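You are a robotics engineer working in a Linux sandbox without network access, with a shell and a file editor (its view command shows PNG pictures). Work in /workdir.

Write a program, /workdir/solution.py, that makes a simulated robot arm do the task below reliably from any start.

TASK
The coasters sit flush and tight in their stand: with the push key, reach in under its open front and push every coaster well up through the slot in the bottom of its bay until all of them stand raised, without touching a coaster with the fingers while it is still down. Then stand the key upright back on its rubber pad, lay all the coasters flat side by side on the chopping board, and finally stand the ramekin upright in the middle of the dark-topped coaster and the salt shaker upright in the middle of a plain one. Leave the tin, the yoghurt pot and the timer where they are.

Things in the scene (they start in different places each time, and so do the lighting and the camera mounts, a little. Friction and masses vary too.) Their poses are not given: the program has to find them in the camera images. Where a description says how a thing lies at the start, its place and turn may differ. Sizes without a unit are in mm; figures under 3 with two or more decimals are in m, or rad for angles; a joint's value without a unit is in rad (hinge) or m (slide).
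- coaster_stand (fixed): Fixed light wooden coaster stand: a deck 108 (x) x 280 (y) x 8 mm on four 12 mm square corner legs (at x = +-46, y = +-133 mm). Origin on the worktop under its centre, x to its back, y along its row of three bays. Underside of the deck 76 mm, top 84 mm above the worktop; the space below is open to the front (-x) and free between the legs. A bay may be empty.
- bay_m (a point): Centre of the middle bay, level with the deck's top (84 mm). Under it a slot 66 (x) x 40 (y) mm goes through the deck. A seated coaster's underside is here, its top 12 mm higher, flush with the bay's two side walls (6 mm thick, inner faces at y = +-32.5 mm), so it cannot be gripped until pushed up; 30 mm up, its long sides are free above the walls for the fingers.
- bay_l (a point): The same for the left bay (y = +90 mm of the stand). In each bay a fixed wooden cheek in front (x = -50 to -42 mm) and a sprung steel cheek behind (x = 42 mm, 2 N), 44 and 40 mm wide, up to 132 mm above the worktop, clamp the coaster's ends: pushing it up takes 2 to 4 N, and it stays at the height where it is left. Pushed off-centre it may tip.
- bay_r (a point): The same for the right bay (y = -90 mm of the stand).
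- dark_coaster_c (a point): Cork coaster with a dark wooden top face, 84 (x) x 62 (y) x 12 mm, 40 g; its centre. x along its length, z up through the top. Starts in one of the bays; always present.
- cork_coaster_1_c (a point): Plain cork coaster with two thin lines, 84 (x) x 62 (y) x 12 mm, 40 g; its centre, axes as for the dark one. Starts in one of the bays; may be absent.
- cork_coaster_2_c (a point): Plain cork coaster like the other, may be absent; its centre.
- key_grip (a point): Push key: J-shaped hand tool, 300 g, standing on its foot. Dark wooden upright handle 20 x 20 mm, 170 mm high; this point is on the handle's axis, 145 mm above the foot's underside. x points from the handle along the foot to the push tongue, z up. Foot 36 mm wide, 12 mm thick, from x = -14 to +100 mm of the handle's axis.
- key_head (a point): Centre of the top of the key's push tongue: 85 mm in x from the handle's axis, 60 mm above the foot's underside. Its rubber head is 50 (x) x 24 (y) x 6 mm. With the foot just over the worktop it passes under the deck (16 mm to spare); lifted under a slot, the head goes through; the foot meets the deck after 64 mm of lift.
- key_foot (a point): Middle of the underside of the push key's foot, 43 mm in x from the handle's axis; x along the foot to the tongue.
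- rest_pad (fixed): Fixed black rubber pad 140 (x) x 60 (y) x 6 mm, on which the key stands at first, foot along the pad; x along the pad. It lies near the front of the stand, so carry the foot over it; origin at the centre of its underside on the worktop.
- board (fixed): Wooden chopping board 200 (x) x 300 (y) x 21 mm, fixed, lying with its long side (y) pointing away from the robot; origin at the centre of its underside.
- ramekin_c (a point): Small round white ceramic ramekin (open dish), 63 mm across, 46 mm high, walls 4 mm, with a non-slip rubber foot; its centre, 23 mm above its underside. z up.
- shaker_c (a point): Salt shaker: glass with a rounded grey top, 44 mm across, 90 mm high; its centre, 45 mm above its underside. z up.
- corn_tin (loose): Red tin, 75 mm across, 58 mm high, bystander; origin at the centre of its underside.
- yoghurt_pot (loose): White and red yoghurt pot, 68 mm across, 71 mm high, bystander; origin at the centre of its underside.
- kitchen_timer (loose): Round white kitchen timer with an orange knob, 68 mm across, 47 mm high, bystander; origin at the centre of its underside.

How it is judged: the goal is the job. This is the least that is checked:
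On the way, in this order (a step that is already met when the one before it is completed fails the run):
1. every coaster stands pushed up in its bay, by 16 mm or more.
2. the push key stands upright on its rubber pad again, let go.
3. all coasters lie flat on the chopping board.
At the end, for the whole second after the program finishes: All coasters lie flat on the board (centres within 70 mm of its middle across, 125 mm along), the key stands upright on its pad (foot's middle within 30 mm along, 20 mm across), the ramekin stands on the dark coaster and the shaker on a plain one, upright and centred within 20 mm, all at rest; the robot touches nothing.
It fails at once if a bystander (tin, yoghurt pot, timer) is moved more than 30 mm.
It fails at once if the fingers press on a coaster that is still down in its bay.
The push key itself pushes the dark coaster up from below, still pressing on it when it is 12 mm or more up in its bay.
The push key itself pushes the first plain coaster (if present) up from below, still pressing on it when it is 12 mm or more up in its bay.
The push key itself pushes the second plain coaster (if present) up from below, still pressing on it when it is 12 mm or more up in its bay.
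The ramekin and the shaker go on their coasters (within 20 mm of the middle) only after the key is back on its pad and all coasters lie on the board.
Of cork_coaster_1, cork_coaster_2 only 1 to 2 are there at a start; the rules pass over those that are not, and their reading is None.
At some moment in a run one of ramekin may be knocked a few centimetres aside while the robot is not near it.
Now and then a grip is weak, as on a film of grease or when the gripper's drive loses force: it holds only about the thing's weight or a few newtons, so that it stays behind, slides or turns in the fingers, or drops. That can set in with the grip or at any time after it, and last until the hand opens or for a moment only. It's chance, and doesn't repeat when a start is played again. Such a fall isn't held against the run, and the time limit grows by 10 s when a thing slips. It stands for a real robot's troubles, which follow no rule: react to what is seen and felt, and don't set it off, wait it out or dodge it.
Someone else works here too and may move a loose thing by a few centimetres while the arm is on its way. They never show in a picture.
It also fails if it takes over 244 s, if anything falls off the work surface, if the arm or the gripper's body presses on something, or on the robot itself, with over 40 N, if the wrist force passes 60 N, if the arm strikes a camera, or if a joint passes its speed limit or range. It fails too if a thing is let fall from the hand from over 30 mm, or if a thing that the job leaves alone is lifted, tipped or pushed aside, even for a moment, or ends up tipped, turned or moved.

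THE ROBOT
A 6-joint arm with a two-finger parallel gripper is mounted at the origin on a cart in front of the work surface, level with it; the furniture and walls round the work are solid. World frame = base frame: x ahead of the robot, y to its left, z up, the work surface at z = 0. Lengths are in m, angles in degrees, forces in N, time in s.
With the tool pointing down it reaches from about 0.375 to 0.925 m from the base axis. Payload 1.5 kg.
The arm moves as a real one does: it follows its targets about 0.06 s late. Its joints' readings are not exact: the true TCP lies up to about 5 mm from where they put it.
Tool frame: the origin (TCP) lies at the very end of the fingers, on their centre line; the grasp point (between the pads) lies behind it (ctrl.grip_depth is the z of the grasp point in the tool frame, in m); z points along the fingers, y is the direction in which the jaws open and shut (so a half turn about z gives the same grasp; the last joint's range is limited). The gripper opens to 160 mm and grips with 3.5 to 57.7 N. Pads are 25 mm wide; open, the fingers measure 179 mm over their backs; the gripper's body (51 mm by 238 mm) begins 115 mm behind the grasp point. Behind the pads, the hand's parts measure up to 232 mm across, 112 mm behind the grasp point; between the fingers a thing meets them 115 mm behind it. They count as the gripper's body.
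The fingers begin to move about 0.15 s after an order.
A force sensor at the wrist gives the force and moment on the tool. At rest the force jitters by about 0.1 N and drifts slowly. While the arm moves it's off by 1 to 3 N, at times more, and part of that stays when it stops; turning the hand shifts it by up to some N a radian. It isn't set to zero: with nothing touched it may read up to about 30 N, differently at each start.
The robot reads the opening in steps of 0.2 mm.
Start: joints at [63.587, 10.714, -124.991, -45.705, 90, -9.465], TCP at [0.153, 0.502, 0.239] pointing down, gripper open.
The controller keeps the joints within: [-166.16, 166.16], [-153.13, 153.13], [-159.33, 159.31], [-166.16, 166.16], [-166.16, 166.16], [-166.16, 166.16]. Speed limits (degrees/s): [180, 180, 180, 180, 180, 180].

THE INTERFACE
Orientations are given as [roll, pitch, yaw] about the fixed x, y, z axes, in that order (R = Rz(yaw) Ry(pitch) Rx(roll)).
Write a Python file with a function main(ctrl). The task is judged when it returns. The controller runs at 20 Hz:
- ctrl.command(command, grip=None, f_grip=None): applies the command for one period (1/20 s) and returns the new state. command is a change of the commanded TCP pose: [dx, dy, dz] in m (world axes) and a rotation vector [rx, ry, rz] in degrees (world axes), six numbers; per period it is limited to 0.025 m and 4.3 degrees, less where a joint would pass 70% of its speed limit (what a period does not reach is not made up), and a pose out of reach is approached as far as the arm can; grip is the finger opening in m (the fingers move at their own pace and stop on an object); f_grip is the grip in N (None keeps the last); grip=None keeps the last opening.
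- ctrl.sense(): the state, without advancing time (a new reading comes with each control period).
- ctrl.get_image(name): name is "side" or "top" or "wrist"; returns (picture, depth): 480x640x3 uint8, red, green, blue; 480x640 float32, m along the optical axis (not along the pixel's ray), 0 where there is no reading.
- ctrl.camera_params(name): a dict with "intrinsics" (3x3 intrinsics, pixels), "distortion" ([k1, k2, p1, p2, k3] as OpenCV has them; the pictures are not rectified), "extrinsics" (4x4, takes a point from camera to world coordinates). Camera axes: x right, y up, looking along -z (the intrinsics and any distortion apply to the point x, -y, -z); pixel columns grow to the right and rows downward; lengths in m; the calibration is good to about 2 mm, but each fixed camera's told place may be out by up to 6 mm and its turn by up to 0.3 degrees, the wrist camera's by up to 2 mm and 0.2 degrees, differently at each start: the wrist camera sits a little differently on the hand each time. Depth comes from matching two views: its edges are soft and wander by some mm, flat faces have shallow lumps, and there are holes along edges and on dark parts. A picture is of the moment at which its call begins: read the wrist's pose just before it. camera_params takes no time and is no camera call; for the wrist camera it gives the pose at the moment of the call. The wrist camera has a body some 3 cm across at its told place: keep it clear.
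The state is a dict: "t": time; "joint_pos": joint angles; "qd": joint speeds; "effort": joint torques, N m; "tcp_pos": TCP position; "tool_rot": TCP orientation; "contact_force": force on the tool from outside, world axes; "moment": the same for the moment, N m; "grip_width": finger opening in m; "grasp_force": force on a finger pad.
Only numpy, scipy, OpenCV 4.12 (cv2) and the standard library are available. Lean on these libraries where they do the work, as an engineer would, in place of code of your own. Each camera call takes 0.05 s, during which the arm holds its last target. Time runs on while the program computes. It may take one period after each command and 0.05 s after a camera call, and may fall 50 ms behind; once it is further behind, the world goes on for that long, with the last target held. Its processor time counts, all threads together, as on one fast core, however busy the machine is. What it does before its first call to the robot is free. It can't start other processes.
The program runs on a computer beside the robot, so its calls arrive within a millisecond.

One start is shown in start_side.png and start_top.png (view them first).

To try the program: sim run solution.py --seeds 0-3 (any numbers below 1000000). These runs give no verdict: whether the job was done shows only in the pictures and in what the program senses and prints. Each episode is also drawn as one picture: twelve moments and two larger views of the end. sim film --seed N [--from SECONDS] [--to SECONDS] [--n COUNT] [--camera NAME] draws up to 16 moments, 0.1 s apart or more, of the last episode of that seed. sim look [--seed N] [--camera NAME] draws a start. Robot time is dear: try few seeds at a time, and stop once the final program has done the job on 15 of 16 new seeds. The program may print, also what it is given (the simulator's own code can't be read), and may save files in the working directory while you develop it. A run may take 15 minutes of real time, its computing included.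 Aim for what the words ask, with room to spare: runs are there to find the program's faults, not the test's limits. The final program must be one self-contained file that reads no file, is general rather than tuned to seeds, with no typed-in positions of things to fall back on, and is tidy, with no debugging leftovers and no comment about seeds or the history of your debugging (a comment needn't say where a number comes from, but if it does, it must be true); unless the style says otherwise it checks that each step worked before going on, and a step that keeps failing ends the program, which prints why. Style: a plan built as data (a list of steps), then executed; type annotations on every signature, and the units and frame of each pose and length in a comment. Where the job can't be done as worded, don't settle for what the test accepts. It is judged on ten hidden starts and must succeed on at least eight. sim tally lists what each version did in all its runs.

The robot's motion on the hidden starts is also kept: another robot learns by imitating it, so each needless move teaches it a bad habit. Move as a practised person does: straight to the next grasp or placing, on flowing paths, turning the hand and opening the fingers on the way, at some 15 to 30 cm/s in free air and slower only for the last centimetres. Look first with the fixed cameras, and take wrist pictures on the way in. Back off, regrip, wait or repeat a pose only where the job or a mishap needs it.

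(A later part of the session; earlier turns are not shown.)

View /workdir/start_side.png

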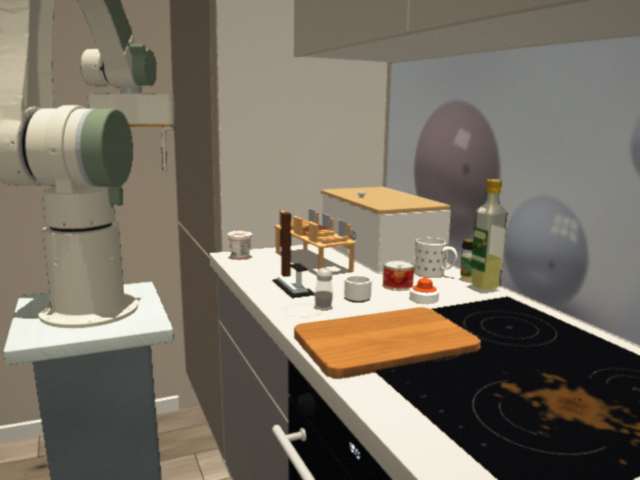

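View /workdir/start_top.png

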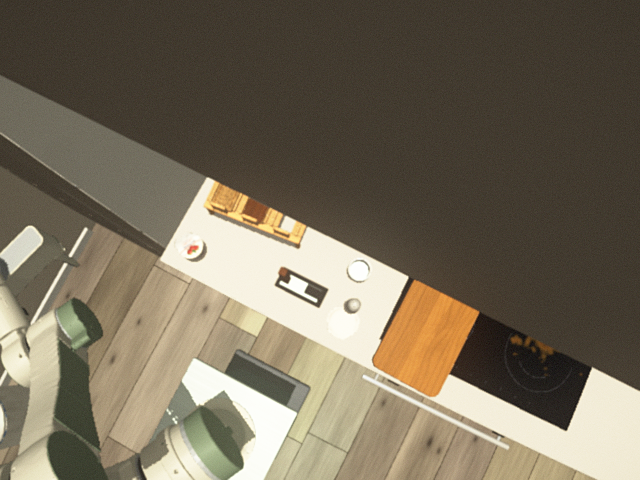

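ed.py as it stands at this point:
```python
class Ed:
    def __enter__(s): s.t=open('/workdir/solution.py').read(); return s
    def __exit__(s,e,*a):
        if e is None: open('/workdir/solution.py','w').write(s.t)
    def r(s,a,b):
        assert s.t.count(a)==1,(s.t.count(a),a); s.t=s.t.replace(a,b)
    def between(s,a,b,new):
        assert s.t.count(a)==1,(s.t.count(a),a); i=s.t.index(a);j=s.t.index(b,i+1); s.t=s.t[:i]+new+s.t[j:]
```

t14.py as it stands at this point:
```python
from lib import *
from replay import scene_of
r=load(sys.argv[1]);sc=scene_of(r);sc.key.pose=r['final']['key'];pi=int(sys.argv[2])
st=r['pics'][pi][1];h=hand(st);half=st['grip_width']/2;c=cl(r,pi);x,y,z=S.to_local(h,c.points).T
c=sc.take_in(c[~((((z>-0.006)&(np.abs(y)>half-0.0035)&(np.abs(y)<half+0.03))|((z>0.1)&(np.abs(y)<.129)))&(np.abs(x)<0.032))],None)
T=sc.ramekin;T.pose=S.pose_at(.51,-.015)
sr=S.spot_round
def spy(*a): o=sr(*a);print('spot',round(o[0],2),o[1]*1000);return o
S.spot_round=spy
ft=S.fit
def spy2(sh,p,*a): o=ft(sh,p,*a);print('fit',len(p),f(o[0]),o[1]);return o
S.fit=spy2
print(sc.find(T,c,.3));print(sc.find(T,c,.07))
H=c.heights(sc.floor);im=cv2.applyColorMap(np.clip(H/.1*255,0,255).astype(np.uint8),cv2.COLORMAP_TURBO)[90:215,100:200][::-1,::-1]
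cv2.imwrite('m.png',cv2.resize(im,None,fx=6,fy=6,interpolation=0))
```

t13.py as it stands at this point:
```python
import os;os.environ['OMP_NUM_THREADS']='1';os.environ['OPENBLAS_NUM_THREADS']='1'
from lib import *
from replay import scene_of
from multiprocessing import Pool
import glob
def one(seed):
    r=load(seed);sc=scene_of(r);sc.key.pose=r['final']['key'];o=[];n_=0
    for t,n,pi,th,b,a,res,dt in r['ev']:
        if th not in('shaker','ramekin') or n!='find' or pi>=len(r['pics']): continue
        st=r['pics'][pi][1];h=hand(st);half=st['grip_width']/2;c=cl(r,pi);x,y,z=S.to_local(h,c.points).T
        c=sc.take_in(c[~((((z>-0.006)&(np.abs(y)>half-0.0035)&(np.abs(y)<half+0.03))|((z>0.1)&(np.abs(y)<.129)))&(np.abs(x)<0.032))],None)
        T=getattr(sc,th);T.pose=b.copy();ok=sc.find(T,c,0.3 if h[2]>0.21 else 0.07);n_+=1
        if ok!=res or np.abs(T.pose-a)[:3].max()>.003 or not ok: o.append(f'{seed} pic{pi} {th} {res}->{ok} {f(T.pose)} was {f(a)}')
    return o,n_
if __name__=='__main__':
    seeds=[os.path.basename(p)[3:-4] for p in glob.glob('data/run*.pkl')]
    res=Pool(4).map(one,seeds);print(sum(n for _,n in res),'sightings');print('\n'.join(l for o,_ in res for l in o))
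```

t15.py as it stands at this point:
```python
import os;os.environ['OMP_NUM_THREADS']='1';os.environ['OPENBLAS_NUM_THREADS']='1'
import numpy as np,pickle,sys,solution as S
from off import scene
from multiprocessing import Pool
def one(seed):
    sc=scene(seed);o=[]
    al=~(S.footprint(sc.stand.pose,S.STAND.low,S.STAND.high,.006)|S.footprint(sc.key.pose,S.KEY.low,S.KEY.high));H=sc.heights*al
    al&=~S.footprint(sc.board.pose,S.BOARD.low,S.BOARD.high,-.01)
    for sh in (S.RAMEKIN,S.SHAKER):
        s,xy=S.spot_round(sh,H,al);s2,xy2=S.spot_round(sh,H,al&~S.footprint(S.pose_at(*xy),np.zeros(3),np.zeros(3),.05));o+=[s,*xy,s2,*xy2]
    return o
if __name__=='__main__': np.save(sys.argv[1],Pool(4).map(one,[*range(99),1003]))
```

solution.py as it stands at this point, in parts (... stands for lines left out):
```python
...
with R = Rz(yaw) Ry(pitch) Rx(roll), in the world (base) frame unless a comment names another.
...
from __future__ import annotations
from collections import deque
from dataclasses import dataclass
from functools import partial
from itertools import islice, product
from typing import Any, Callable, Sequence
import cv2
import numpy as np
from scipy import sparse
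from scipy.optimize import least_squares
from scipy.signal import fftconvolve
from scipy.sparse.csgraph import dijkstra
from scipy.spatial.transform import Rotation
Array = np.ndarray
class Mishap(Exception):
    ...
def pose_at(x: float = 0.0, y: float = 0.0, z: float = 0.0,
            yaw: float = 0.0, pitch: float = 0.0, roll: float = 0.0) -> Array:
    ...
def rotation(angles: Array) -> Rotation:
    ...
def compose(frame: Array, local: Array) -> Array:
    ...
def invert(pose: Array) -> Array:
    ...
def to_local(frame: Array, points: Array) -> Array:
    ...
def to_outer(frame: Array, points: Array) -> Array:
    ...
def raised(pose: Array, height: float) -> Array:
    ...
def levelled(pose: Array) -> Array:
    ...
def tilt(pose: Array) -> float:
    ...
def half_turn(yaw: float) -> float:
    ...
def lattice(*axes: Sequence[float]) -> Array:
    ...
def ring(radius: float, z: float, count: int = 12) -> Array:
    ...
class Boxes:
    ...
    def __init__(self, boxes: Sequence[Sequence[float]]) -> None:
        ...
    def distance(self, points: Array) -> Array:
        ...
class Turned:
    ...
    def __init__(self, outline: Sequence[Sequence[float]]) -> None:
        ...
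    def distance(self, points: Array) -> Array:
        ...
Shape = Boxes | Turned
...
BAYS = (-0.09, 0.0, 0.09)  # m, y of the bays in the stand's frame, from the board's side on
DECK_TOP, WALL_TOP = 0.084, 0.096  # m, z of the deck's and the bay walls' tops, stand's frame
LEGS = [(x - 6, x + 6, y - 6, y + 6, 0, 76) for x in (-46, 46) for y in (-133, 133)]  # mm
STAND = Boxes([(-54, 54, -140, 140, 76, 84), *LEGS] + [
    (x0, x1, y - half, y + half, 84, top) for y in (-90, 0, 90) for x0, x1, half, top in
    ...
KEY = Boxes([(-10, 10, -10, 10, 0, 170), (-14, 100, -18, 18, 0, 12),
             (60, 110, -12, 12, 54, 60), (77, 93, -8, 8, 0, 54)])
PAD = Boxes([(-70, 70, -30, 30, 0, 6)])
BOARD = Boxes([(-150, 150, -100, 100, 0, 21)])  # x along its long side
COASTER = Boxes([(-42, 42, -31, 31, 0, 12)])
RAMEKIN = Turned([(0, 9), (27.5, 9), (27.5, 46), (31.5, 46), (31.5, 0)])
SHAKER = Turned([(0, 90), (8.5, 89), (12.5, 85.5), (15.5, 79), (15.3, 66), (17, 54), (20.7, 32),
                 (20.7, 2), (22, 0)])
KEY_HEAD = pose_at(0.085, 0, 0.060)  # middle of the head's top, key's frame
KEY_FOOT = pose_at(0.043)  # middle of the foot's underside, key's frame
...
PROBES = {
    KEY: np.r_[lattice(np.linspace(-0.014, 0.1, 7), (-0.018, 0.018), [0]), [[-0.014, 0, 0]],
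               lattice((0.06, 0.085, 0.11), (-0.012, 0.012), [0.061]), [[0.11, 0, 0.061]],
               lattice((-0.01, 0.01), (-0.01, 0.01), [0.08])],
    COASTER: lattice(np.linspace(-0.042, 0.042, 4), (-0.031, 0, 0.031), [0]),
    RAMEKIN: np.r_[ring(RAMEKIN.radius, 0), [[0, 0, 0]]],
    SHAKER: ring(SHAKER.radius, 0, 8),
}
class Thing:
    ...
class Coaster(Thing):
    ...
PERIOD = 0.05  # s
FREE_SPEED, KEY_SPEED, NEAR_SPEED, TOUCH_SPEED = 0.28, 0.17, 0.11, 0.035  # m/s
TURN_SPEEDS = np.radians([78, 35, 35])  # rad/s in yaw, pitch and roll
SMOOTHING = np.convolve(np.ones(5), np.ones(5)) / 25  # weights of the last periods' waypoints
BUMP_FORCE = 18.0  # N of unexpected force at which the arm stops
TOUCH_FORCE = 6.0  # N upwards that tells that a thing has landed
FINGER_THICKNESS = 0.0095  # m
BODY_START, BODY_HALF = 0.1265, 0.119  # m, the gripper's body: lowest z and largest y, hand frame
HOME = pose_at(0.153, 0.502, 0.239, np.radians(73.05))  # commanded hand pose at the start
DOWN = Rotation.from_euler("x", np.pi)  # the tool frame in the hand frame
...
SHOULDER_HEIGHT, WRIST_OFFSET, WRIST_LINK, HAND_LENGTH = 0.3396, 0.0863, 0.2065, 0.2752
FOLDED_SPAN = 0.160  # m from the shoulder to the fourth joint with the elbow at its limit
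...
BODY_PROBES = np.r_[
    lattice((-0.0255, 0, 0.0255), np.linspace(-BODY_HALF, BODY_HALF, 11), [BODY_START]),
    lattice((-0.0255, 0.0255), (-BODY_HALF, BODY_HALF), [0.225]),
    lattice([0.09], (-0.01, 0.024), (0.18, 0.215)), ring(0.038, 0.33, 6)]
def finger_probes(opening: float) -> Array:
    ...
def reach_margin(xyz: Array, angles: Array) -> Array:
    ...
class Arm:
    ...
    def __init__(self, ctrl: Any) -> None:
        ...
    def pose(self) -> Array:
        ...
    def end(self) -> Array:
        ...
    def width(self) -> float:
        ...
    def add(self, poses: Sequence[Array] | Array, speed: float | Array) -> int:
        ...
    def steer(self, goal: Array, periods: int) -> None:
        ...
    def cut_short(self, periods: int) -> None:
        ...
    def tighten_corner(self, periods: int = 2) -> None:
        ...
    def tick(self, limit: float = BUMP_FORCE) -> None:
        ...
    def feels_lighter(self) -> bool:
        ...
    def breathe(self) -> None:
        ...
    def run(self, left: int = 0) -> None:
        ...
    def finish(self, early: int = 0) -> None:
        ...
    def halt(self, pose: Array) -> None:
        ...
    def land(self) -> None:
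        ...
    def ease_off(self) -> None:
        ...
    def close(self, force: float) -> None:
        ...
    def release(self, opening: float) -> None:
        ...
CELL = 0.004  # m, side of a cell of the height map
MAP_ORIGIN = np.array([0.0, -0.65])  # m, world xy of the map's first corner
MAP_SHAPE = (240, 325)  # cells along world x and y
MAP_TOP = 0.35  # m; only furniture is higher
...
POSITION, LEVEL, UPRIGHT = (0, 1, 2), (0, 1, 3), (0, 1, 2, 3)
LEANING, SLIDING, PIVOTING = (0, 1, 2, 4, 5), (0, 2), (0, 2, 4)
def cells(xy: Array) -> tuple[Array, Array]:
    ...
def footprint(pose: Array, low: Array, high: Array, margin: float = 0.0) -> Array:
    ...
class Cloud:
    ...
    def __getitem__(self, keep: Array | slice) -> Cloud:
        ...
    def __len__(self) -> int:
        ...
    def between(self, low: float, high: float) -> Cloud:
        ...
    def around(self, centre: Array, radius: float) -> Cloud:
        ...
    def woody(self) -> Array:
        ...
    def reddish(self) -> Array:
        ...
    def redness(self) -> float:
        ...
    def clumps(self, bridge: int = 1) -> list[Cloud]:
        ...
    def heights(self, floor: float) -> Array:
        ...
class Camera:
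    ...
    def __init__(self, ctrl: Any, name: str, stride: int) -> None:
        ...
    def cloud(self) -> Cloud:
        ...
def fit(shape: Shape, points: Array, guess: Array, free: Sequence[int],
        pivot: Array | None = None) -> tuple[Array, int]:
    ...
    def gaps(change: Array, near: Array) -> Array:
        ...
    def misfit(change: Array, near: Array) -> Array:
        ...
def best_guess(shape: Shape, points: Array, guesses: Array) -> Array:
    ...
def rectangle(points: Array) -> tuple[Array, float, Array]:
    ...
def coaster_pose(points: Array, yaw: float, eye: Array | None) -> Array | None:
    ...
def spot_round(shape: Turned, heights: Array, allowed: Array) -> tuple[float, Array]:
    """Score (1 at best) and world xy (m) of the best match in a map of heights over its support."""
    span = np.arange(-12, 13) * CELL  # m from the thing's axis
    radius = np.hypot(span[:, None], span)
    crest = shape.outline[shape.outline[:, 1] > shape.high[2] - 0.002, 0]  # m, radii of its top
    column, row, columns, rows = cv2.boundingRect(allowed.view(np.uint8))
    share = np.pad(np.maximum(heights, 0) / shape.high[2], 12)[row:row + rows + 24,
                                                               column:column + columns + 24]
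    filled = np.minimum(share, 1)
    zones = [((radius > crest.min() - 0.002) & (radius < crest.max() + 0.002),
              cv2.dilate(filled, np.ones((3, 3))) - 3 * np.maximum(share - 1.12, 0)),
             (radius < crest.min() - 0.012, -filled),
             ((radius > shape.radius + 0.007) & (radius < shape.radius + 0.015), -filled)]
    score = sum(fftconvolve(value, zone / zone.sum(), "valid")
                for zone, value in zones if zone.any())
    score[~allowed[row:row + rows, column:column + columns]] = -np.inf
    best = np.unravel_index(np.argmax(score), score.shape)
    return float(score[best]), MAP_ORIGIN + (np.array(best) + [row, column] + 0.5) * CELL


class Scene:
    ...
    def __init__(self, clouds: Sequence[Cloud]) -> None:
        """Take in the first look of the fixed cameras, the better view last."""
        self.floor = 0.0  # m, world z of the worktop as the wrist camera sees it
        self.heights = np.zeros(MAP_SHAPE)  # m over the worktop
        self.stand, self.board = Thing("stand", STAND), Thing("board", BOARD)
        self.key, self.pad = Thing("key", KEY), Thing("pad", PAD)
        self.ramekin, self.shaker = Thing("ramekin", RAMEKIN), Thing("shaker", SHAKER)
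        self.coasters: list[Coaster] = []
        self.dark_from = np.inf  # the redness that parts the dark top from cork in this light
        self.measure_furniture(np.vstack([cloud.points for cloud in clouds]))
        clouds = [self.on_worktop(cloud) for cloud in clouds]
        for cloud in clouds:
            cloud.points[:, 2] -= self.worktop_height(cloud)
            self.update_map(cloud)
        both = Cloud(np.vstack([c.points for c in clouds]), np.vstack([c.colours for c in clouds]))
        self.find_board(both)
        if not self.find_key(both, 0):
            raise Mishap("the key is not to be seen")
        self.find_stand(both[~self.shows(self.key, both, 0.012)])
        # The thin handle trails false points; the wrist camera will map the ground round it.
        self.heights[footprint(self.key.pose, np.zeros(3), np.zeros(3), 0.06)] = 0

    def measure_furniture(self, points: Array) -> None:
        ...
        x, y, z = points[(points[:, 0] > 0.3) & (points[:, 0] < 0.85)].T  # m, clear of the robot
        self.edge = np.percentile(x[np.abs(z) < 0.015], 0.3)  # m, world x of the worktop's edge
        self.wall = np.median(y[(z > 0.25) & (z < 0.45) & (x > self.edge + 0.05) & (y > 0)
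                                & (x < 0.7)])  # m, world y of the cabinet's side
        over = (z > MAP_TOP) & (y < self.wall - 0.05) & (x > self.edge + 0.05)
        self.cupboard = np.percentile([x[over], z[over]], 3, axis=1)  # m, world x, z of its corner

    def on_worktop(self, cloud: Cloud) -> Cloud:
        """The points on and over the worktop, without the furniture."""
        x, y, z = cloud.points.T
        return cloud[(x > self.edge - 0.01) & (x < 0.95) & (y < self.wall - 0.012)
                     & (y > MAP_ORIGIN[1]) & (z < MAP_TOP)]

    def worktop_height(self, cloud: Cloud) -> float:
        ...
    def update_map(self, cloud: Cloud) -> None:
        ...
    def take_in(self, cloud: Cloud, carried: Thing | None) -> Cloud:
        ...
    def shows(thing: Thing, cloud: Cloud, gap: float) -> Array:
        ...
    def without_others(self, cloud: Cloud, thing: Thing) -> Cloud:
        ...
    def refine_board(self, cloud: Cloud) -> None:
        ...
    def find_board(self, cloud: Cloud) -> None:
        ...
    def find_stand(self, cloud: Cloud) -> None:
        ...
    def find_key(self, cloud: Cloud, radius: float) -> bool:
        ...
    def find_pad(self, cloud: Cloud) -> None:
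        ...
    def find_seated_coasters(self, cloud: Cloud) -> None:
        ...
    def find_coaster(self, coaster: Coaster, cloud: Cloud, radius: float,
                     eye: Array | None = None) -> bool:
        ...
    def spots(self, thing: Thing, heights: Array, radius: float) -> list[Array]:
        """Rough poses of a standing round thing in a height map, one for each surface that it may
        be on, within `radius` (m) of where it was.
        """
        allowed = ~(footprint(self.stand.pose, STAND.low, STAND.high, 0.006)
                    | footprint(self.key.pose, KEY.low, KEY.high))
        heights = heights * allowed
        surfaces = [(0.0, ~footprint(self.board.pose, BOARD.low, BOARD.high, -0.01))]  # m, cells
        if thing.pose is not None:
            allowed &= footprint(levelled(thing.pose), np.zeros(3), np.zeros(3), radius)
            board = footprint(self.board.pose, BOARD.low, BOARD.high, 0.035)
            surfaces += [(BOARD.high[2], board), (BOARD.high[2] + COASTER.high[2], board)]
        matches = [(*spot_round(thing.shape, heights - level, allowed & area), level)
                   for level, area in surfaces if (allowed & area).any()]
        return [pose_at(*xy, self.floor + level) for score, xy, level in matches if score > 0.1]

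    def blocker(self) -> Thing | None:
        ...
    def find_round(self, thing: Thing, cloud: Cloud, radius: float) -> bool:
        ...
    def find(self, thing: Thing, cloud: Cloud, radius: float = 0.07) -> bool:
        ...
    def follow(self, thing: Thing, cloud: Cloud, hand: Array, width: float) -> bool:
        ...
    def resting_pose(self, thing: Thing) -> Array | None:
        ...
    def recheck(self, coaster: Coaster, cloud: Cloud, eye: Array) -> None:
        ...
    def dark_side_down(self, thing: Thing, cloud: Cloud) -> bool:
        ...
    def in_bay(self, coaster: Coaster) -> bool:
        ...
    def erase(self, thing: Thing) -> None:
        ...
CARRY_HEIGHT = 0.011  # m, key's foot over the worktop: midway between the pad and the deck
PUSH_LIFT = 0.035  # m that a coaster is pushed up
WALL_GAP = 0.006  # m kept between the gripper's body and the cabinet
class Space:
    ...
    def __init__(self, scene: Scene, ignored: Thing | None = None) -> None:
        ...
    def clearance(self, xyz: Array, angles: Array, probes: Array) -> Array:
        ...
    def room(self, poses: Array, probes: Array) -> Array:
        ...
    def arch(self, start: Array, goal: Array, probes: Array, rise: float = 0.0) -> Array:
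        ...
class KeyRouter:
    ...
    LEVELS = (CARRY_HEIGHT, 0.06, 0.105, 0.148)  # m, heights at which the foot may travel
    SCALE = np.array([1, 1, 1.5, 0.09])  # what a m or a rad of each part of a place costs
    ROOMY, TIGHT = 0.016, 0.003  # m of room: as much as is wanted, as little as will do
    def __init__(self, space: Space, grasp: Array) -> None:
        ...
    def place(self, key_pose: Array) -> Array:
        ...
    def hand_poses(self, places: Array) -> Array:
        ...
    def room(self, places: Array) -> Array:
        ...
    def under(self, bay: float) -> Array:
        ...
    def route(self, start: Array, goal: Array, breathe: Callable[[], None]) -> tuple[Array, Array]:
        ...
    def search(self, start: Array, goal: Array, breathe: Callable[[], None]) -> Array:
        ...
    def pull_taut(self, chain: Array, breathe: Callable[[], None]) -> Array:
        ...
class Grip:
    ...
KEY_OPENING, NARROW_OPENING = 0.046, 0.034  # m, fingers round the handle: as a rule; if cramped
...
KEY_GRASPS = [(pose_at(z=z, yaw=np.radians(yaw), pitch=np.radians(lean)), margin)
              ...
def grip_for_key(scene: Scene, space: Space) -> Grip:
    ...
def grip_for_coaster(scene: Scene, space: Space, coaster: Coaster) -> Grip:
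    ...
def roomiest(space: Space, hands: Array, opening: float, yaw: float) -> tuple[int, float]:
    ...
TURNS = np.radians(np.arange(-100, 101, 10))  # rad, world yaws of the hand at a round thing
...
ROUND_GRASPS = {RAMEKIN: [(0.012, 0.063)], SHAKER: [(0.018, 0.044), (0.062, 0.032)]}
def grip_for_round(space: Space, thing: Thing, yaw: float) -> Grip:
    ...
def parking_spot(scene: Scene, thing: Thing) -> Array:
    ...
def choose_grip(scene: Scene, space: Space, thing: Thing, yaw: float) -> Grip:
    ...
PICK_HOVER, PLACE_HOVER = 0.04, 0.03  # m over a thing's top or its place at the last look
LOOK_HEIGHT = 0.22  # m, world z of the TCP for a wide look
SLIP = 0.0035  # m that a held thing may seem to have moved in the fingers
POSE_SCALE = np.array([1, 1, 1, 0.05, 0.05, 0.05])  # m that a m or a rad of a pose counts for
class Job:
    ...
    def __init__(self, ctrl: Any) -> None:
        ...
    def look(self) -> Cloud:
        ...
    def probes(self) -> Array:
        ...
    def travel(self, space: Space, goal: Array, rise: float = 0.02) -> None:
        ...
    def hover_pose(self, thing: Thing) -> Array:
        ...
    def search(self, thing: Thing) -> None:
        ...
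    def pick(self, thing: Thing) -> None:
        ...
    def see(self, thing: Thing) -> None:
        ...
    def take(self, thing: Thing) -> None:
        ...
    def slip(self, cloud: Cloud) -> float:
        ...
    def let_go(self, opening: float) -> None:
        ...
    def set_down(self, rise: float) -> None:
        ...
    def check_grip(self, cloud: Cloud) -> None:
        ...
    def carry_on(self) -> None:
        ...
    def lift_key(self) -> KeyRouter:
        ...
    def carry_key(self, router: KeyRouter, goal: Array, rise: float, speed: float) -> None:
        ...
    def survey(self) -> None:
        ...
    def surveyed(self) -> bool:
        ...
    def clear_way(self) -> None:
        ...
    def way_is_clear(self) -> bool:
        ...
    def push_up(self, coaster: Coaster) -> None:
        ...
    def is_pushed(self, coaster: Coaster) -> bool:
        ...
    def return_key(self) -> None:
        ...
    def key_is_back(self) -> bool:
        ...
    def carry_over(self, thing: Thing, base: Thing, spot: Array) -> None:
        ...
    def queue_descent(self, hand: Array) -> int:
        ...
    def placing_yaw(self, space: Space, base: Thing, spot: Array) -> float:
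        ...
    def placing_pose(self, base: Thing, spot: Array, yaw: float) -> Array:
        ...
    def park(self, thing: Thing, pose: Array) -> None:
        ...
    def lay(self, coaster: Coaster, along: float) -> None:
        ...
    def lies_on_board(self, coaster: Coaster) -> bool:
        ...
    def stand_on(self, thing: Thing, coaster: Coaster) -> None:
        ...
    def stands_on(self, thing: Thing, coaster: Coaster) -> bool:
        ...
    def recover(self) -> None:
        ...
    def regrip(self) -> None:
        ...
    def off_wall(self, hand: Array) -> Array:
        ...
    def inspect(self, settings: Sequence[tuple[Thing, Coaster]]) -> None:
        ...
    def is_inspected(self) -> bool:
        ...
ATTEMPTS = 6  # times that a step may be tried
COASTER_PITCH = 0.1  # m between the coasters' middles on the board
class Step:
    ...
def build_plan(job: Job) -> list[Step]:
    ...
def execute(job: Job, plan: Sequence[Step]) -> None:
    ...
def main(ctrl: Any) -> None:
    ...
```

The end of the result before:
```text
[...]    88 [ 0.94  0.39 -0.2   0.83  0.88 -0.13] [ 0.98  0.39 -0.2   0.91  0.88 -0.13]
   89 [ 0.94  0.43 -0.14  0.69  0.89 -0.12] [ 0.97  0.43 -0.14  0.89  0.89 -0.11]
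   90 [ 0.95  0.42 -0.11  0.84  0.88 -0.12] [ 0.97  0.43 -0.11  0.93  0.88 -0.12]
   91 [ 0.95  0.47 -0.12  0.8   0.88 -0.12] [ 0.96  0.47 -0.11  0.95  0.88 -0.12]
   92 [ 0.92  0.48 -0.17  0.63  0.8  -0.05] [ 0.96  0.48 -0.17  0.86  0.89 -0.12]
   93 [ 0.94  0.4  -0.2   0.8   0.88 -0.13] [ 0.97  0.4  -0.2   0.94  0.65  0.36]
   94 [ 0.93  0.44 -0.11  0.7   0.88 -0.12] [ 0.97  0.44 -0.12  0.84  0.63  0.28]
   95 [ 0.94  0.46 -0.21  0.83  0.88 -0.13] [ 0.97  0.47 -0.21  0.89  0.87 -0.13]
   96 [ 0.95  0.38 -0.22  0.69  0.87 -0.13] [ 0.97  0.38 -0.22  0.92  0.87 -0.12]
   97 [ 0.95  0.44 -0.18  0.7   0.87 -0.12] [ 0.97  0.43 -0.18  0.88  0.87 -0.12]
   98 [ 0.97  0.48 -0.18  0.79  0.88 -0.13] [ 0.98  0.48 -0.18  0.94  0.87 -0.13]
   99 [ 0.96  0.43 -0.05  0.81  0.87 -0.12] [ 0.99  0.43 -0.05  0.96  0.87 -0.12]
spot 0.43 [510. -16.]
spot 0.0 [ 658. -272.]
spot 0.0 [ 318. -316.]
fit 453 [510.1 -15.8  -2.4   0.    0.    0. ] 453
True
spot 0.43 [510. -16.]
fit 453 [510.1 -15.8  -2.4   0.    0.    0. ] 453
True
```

```bash
cd /workdir && python3 - <<'E'
import sys;sys.path.insert(0,'/workdir')
from ed import Ed
with Ed() as e:
    e.r('''              cv2.dilate(filled, np.ones((3, 3))) - 3 * np.maximum(share - 1.12, 0)),
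''','''              thick - 3 * np.maximum(share - 1.12, 0)),
''')
    e.r('''    filled = np.minimum(share, 1)
''','''    filled = np.minimum(share, 1)
    thick = cv2.dilate(filled, np.ones((2, 2))) if crest.min() > 0 else filled  # a rim shows thin
''')
    e.r('''        self.heights[footprint(self.key.pose, np.zeros(3), np.zeros(3), 0.06)] = 0
''','''        self.heights[footprint(self.key.pose, np.zeros(3), np.zeros(3), 0.06)] = 0
        self.taken = self.map_bystanders(both)
''')
    e.r('''    def on_worktop(self''','''    def map_bystanders(self, cloud: Cloud) -> Array:
        """The map cells at and round whatever is too red or too tall to be ramekin or shaker."""
        cloud = cloud.between(0.025, MAP_TOP)
        red, green, _ = cloud.colours.T
        odd = cloud[(red > 2.2 * green + 10) | (cloud.points[:, 2] > SHAKER.high[2] + 0.015)]
        odd = odd[~self.shows(self.stand, odd, 0.03) & ~self.shows(self.key, odd, 0.06)]
        dense = cv2.blur((odd.heights(0) > 0).astype(np.float32), (3, 3)) > 0.4
        return cv2.distanceTransform((~dense).view(np.uint8), cv2.DIST_L2, 5) * CELL < 0.03

    def on_worktop(self''')
    e.r('''        heights = heights * allowed
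''','''        heights = heights * allowed
        allowed &= ~self.taken
''')
s=open('t15.py').read().replace("al&=~S.footprint(sc.board","al&=~sc.taken;al&=~S.footprint(sc.board");open('t15.py','w').write(s)
E
python3 t15.py b.npy; cat > t16.py <<'E'
import numpy as np
np.set_printoptions(precision=2,suppress=True,linewidth=200)
a,b=np.load('/workdir/a.npy'),np.load('/workdir/b.npy')
for k,n in((0,'ram'),(6,'sha')):
    for nm,v in(('old',a),('new',b)): print(n,nm,'best',np.sort(v[:,k])[:10],'second',np.sort(v[:,k+3])[-10:])
    for i in np.where((np.hypot(*(a-b)[:,k+1:k+3].T)>.007)|(b[:,k]-b[:,k+3]<.12))[0]: print('  ',i,a[i,k:k+6],b[i,k:k+6])
E
python3 t16.py; python3 t14.py 64 10
```

```text
ram old best [0.05 0.06 0.07 0.1  0.11 0.11 0.16 0.18 0.2  0.2 ] second [0.09 0.09 0.1  0.1  0.1  0.11 0.13 0.14 0.14 0.15]
ram new best [0.2  0.25 0.28 0.29 0.31 0.31 0.32 0.32 0.33 0.33] second [0.25 0.25 0.26 0.27 0.28 0.28 0.31 0.31 0.33 0.42]
   3 [ 0.3   0.54 -0.2   0.1   0.73 -0.07] [ 0.43  0.73 -0.07  0.42  0.54 -0.19]
   13 [ 0.25  0.56 -0.16  0.1   0.72 -0.23] [ 0.38  0.56 -0.16  0.33  0.74 -0.08]
   37 [ 0.07  0.61 -0.14  0.05  0.73 -0.06] [ 0.31  0.75 -0.07  0.2   0.61 -0.14]
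   59 [ 0.25  0.54 -0.2   0.13  0.73 -0.23] [ 0.39  0.54 -0.2   0.27  0.73 -0.08]
   67 [ 0.24  0.61 -0.16  0.07  0.73 -0.15] [ 0.48  0.62 -0.15  0.21  0.74 -0.11]
   68 [ 0.05  0.57 -0.16  0.03  0.63 -0.21] [ 0.25  0.57 -0.16  0.16  0.61 -0.1 ]
   76 [ 0.06  0.57 -0.2   0.05  0.68 -0.14] [ 0.2   0.53 -0.18  0.2   0.73 -0.06]
   78 [ 0.24  0.49 -0.19  0.07  0.71 -0.22] [ 0.38  0.5  -0.19  0.28  0.74 -0.08]
   82 [ 0.2   0.46 -0.03  0.05  0.56  0.38] [ 0.32  0.46 -0.03  0.2   0.73 -0.06]
   90 [ 0.11  0.61 -0.1   0.08  0.62  0.01] [ 0.29  0.61 -0.05  0.25  0.62  0.01]
   98 [ 0.1   0.71 -0.22  0.09  0.59 -0.18] [ 0.28  0.73 -0.08  0.28  0.59 -0.18]
sha old best [0.71 0.82 0.9  0.91 0.92 0.92 0.92 0.92 0.92 0.93] second [0.8  0.8  0.8  0.81 0.81 0.81 0.83 0.83 0.84 0.84]
sha new best [0.71 0.82 0.9  0.91 0.92 0.92 0.92 0.92 0.92 0.93] second [0.77 0.77 0.78 0.78 0.79 0.8  0.8  0.81 0.81 0.84]
   67 [ 0.82  0.52 -0.23  0.71  0.8  -0.06] [ 0.82  0.52 -0.23  0.71  0.8  -0.06]
   73 [ 0.94  0.44 -0.06  0.84  0.87 -0.14] [ 0.94  0.44 -0.06  0.84  0.87 -0.14]
   87 [ 0.71  0.51 -0.08  0.71  0.8  -0.07] [ 0.71  0.51 -0.08  0.71  0.8  -0.07]
spot 0.35 [514. -12.]
spot 0.0 [ 658. -272.]
spot 0.0 [ 318. -316.]
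fit 453 [513.6 -12.8  -2.4   0.    0.    0. ] 452
True
spot 0.35 [514. -12.]
fit 453 [513.6 -12.8  -2.4   0.    0.    0. ] 452
True
```

```bash
cd /workdir && python3 - <<'E'
import sys;sys.path.insert(0,'/workdir')
from ed import Ed
with Ed() as e:
    e.r('''              thick - 3 * np.maximum(share - 1.12, 0)),
''','''              thick - 3.0 * (share > 1.15)),
''')
E
python3 t15.py b.npy; python3 t16.py; python3 t13.py
```

```text
ram old best [0.05 0.06 0.07 0.1  0.11 0.11 0.16 0.18 0.2  0.2 ] second [0.09 0.09 0.1  0.1  0.1  0.11 0.13 0.14 0.14 0.15]
ram new best [0.2  0.22 0.23 0.26 0.28 0.31 0.32 0.32 0.33 0.33] second [0.2  0.2  0.2  0.21 0.21 0.24 0.25 0.31 0.33 0.42]
   3 [ 0.3   0.54 -0.2   0.1   0.73 -0.07] [ 0.43  0.73 -0.07  0.42  0.54 -0.19]
   13 [ 0.25  0.56 -0.16  0.1   0.72 -0.23] [ 0.38  0.56 -0.16  0.33  0.74 -0.08]
   37 [ 0.07  0.61 -0.14  0.05  0.73 -0.06] [ 0.23  0.72 -0.06  0.2   0.61 -0.14]
   67 [ 0.24  0.61 -0.16  0.07  0.73 -0.15] [ 0.48  0.62 -0.15  0.16  0.64 -0.09]
   68 [ 0.05  0.57 -0.16  0.03  0.63 -0.21] [ 0.22  0.57 -0.16  0.16  0.61 -0.1 ]
   76 [ 0.06  0.57 -0.2   0.05  0.68 -0.14] [ 0.2   0.53 -0.18  0.13  0.56 -0.23]
   90 [ 0.11  0.61 -0.1   0.08  0.62  0.01] [ 0.26  0.61 -0.05  0.25  0.62  0.01]
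   98 [ 0.1   0.71 -0.22  0.09  0.59 -0.18] [ 0.28  0.59 -0.18  0.21  0.61 -0.11]
sha old best [0.71 0.82 0.9  0.91 0.92 0.92 0.92 0.92 0.92 0.93] second [0.8  0.8  0.8  0.81 0.81 0.81 0.83 0.83 0.84 0.84]
sha new best [0.71 0.78 0.82 0.91 0.92 0.92 0.92 0.92 0.92 0.93] second [0.76 0.76 0.76 0.77 0.77 0.78 0.78 0.8  0.82 0.84]
   20 [ 0.9   0.51 -0.06  0.75  0.88 -0.13] [ 0.78  0.5  -0.05  0.69  0.8  -0.06]
   67 [ 0.82  0.52 -0.23  0.71  0.8  -0.06] [ 0.82  0.52 -0.23  0.71  0.8  -0.06]
   73 [ 0.94  0.44 -0.06  0.84  0.87 -0.14] [ 0.94  0.44 -0.06  0.84  0.87 -0.13]
   87 [ 0.71  0.51 -0.08  0.71  0.8  -0.07] [ 0.71  0.8  -0.07  0.69  0.51 -0.08]
191 sightings
4 pic32 ramekin True->True [ 501.9 -342.2   30.5    0.     0.     0. ] was [ 498.1 -343.9   30.5    0.     0.     0. ]
4 pic33 ramekin True->True [ 501.6 -341.5   30.2    0.     0.     0. ] was [ 498.2 -343.5   30.2    0.     0.     0. ]
30 pic27 ramekin True->True [ 461.8 -381.4   31.     0.     0.     0. ] was [ 458.2 -379.9   31.1    0.     0.     0. ]
30 pic28 ramekin True->True [ 462.1 -380.    30.8    0.     0.     0. ] was [ 458.7 -379.8   30.8    0.     0.     0. ]
39 pic24 ramekin True->True [623.4 -59.8  -1.4   0.    0.    0. ] was [621.1 -65.   16.6  -0.   -2.2  -4.5]
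39 pic25 ramekin True->True [622.9 -58.   -1.4   0.    0.    0. ] was [622.9 -61.2  -1.5   0.    0.    0. ]
39 pic29 ramekin True->True [ 496.5 -374.3   31.7    0.     0.     0. ] was [ 493.8 -377.5   31.7    0.     0.     0. ]
74 pic22 ramekin True->True [576.9  -8.6  -2.6   0.    0.    0. ] was [574.9 -12.   -2.7   0.    0.    0. ]
74 pic26 ramekin True->True [ 461.6 -350.8   30.2    0.     0.     0. ] was [ 458.5 -353.3   30.1    0.     0.     0. ]
57 pic28 ramekin True->True [ 601.8 -153.2    0.6    0.     0.     0. ] was [ 598.1 -154.1    0.6    0.     0.     0. ]
66 pic33 ramekin True->True [ 526.8 -139.7   -0.7    0.     0.     0. ] was [ 523.  -141.1   -0.8    0.     0.     0. ]
66 pic36 ramekin True->True [ 492.6 -373.9   31.8    0.     0.     0. ] was [ 496.3 -372.5   31.8    0.     0.     0. ]
12 pic32 ramekin True->True [ 646.4 -185.6   -4.1    0.   -11.1    7.2] was [ 677.3 -154.     0.8    0.     0.     0. ]
12 pic39 ramekin True->True [ 506.4 -337.1   33.9    0.     0.     0. ] was [ 507.4 -340.8   33.8    0.     0.     0. ]
7 pic28 ramekin True->True [ 538.1 -140.4   -0.5    0.     0.     0. ] was [ 534.4 -139.6   -0.5    0.     0.     0. ]
7 pic32 ramekin True->True [ 511.9 -354.    32.2    0.     0.     0. ] was [ 515.1 -356.2   32.2    0.     0.     0. ]
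36 pic25 ramekin True->True [ 485.7 -191.8   -1.9    0.     0.     0. ] was [ 481.9 -193.3   -1.9    0.     0.     0. ]
36 pic28 ramekin True->True [ 449.  -361.4   30.9    0.     0.     0. ] was [ 445.9 -364.    30.9    0.     0.     0. ]
36 pic29 ramekin True->True [ 450.  -361.9   30.6    0.     0.     0. ] was [ 446.2 -363.5   30.5    0.     0.     0. ]
3 pic35 ramekin True->True [ 502.1 -352.7   32.     0.     0.     0. ] was [ 502.3 -356.3   32.     0.     0.     0. ]
11 pic37 ramekin True->True [ 497.6 -376.    31.2    0.     0.     0. ] was [ 498.8 -379.3   31.2    0.     0.     0. ]
8 pic34 ramekin True->True [ 512.4 -345.9   32.1    0.     0.     0. ] was [ 508.8 -347.7   32.1    0.     0.     0. ]
64 pic3 ramekin True->True [514.3 -13.9  -2.1   0.    0.    0. ] was [510.4 -14.9  -2.1   0.    0.    0. ]
64 pic4 ramekin False->True [513.9 -13.1  -1.9   0.    0.    0. ] was [510.4 -14.9  -2.1   0.    0.    0. ]
64 pic10 ramekin True->True [513.6 -12.8  -2.4   0.    0.    0. ] was [723.6 -77.3   7.    0.    0.    0. ]
64 pic11 ramekin False->False [723.6 -77.3   7.    0.    0.    0. ] was [723.6 -77.3   7.    0.    0.    0. ]
1 pic24 ramekin True->True [ 606.2 -113.7   -0.4    0.     0.     0. ] was [ 602.4 -114.4   -0.6    0.     0.     0. ]
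1 pic36 ramekin True->True [ 521.1 -362.6   32.7    0.     0.     0. ] was [ 517.2 -364.1   32.7    0.     0.     0. ]
32 pic32 ramekin True->True [628.7 -38.1   0.1   0.    0.    0. ] was [626.3 -34.7   0.2   0.    0.    0. ]
32 pic33 ramekin True->True [629.6 -32.8   0.    0.    0.    0. ] was [625.9 -33.7   0.1   0.    0.    0. ]
32 pic36 ramekin True->True [ 512.5 -365.7   33.     0.     0.     0. ] was [ 514.2 -368.8   33.     0.     0.     0. ]
56 pic22 ramekin True->True [578.3 -32.4  -1.    0.    0.    0. ] was [574.7 -33.5  -1.    0.    0.    0. ]
56 pic25 ramekin True->True [ 454.4 -352.5   31.9    0.     0.     0. ] was [ 451.3 -355.    31.9    0.     0.     0. ]
56 pic26 ramekin True->True [ 453.1 -351.2   31.8    0.     0.     0. ] was [ 451.6 -354.9   31.7    0.     0.     0. ]
0 pic32 ramekin False->False [ 512.9 -343.4   33.7    0.     0.     0. ] was [ 512.9 -343.4   33.7    0.     0.     0. ]
0 pic33 ramekin True->True [ 546.1 -469.    18.9   -0.     2.1   26.2] was [ 546.4 -474.1   25.1    0.     0.9   17.3]
1003 pic27 ramekin True->True [ 454.  -340.4   31.4    0.     0.     0. ] was [ 450.2 -341.9   31.4    0.     0.     0. ]
1003 pic28 ramekin True->True [ 454.5 -340.8   31.1    0.     0.     0. ] was [ 450.6 -341.2   31.1    0.     0.     0. ]
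5 pic28 ramekin True->True [ 561.2 -220.9   -2.3    0.     0.     0. ] was [ 557.7 -223.2   -2.4    0.     0.     0. ]
5 pic31 ramekin True->True [ 485.4 -325.2   24.4   -0.   -10.5   -5.9] was [ 483.1 -328.7   24.3    0.   -10.1   -6.1]
5 pic34 ramekin True->True [ 449.2 -368.1   30.9    0.     0.     0. ] was [ 445.8 -370.6   30.9    0.     0.     0. ]
5 pic35 ramekin True->True [ 449.4 -368.6   30.4    0.     0.     0. ] was [ 445.6 -370.2   30.4    0.     0.     0. ]
10 pic27 ramekin True->True [ 553.4 -180.8   -1.6    0.     0.     0. ] was [ 550.  -184.1   -1.6    0.     0.     0. ]
10 pic30 ramekin True->True [ 457.5 -354.4   31.2    0.     0.     0. ] was [ 453.8 -355.7   31.2    0.     0.     0. ]
10 pic31 ramekin True->True [ 458.  -354.7   31.1    0.     0.     0. ] was [ 454.  -355.    31.1    0.     0.     0. ]
6 pic27 ramekin True->True [ 442.  -111.2    0.8    0.     0.     0. ] was [ 440.6 -114.8    0.8    0.     0.     0. ]
6 pic30 ramekin True->True [ 463.1 -348.3   33.4    0.     0.     0. ] was [ 460.7 -351.5   33.3    0.     0.     0. ]
6 pic31 ramekin True->True [ 463.5 -348.2   33.1    0.     0.     0. ] was [ 461.  -351.4   33.1    0.     0.     0. ]
22 pic38 ramekin True->True [ 626.2 -171.2   -1.4    0.     0.     0. ] was [ 625.3 -175.1   -1.4    0.     0.     0. ]
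22 pic41 ramekin True->True [ 448.9 -345.1   31.8    0.     0.     0. ] was [ 448.  -349.1   31.8    0.     0.     0. ]
22 pic42 ramekin True->True [ 450.1 -345.7   31.6    0.     0.     0. ] was [ 447.9 -348.8   31.6    0.     0.     0. ]
2 pic28 ramekin True->True [ 581.3 -181.8   -1.5    0.     0.     0. ] was [ 577.8 -180.2   -1.5    0.     0.     0. ]
2 pic30 ramekin False->False [ 528.7 -289.    72.6    0.1    0.     0. ] was [ 528.7 -289.    72.6    0.1    0.     0. ]
2 pic31 ramekin False->False [ 528.7 -289.    72.6    0.1    0.     0. ] was [ 528.7 -289.    72.6    0.1    0.     0. ]
2 pic32 ramekin False->False [ 528.7 -289.    72.6    0.1    0.     0. ] was [ 528.7 -289.    72.6    0.1    0.     0. ]
2 pic33 ramekin False->False [ 528.7 -289.    72.6    0.1    0.     0. ] was [ 528.7 -289.    72.6    0.1    0.     0. ]
2 pic34 ramekin False->False [ 528.7 -289.    72.6    0.1    0.     0. ] was [ 528.7 -289.    72.6    0.1    0.     0. ]
20 pic23 ramekin True->True [ 537.4 -116.9   -0.9    0.     0.     0. ] was [ 538.8 -120.7   -0.9    0.     0.     0. ]
20 pic26 ramekin True->True [ 456.3 -361.8   32.3    0.     0.     0. ] was [ 459.5 -364.5   32.3    0.     0.     0. ]
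20 pic27 ramekin True->True [ 456.6 -361.3   31.8    0.     0.     0. ] was [ 458.3 -365.    31.9    0.     0.     0. ]
9 pic33 ramekin True->True [ 479.8 -214.8   -0.5    0.     0.     0. ] was [ 477.6 -211.7   -0.5    0.     0.     0. ]
46 pic22 ramekin True->True [727.7 -61.8   1.3   0.    0.    0. ] was [725.5 -65.7   1.4   0.    0.    0. ]
```

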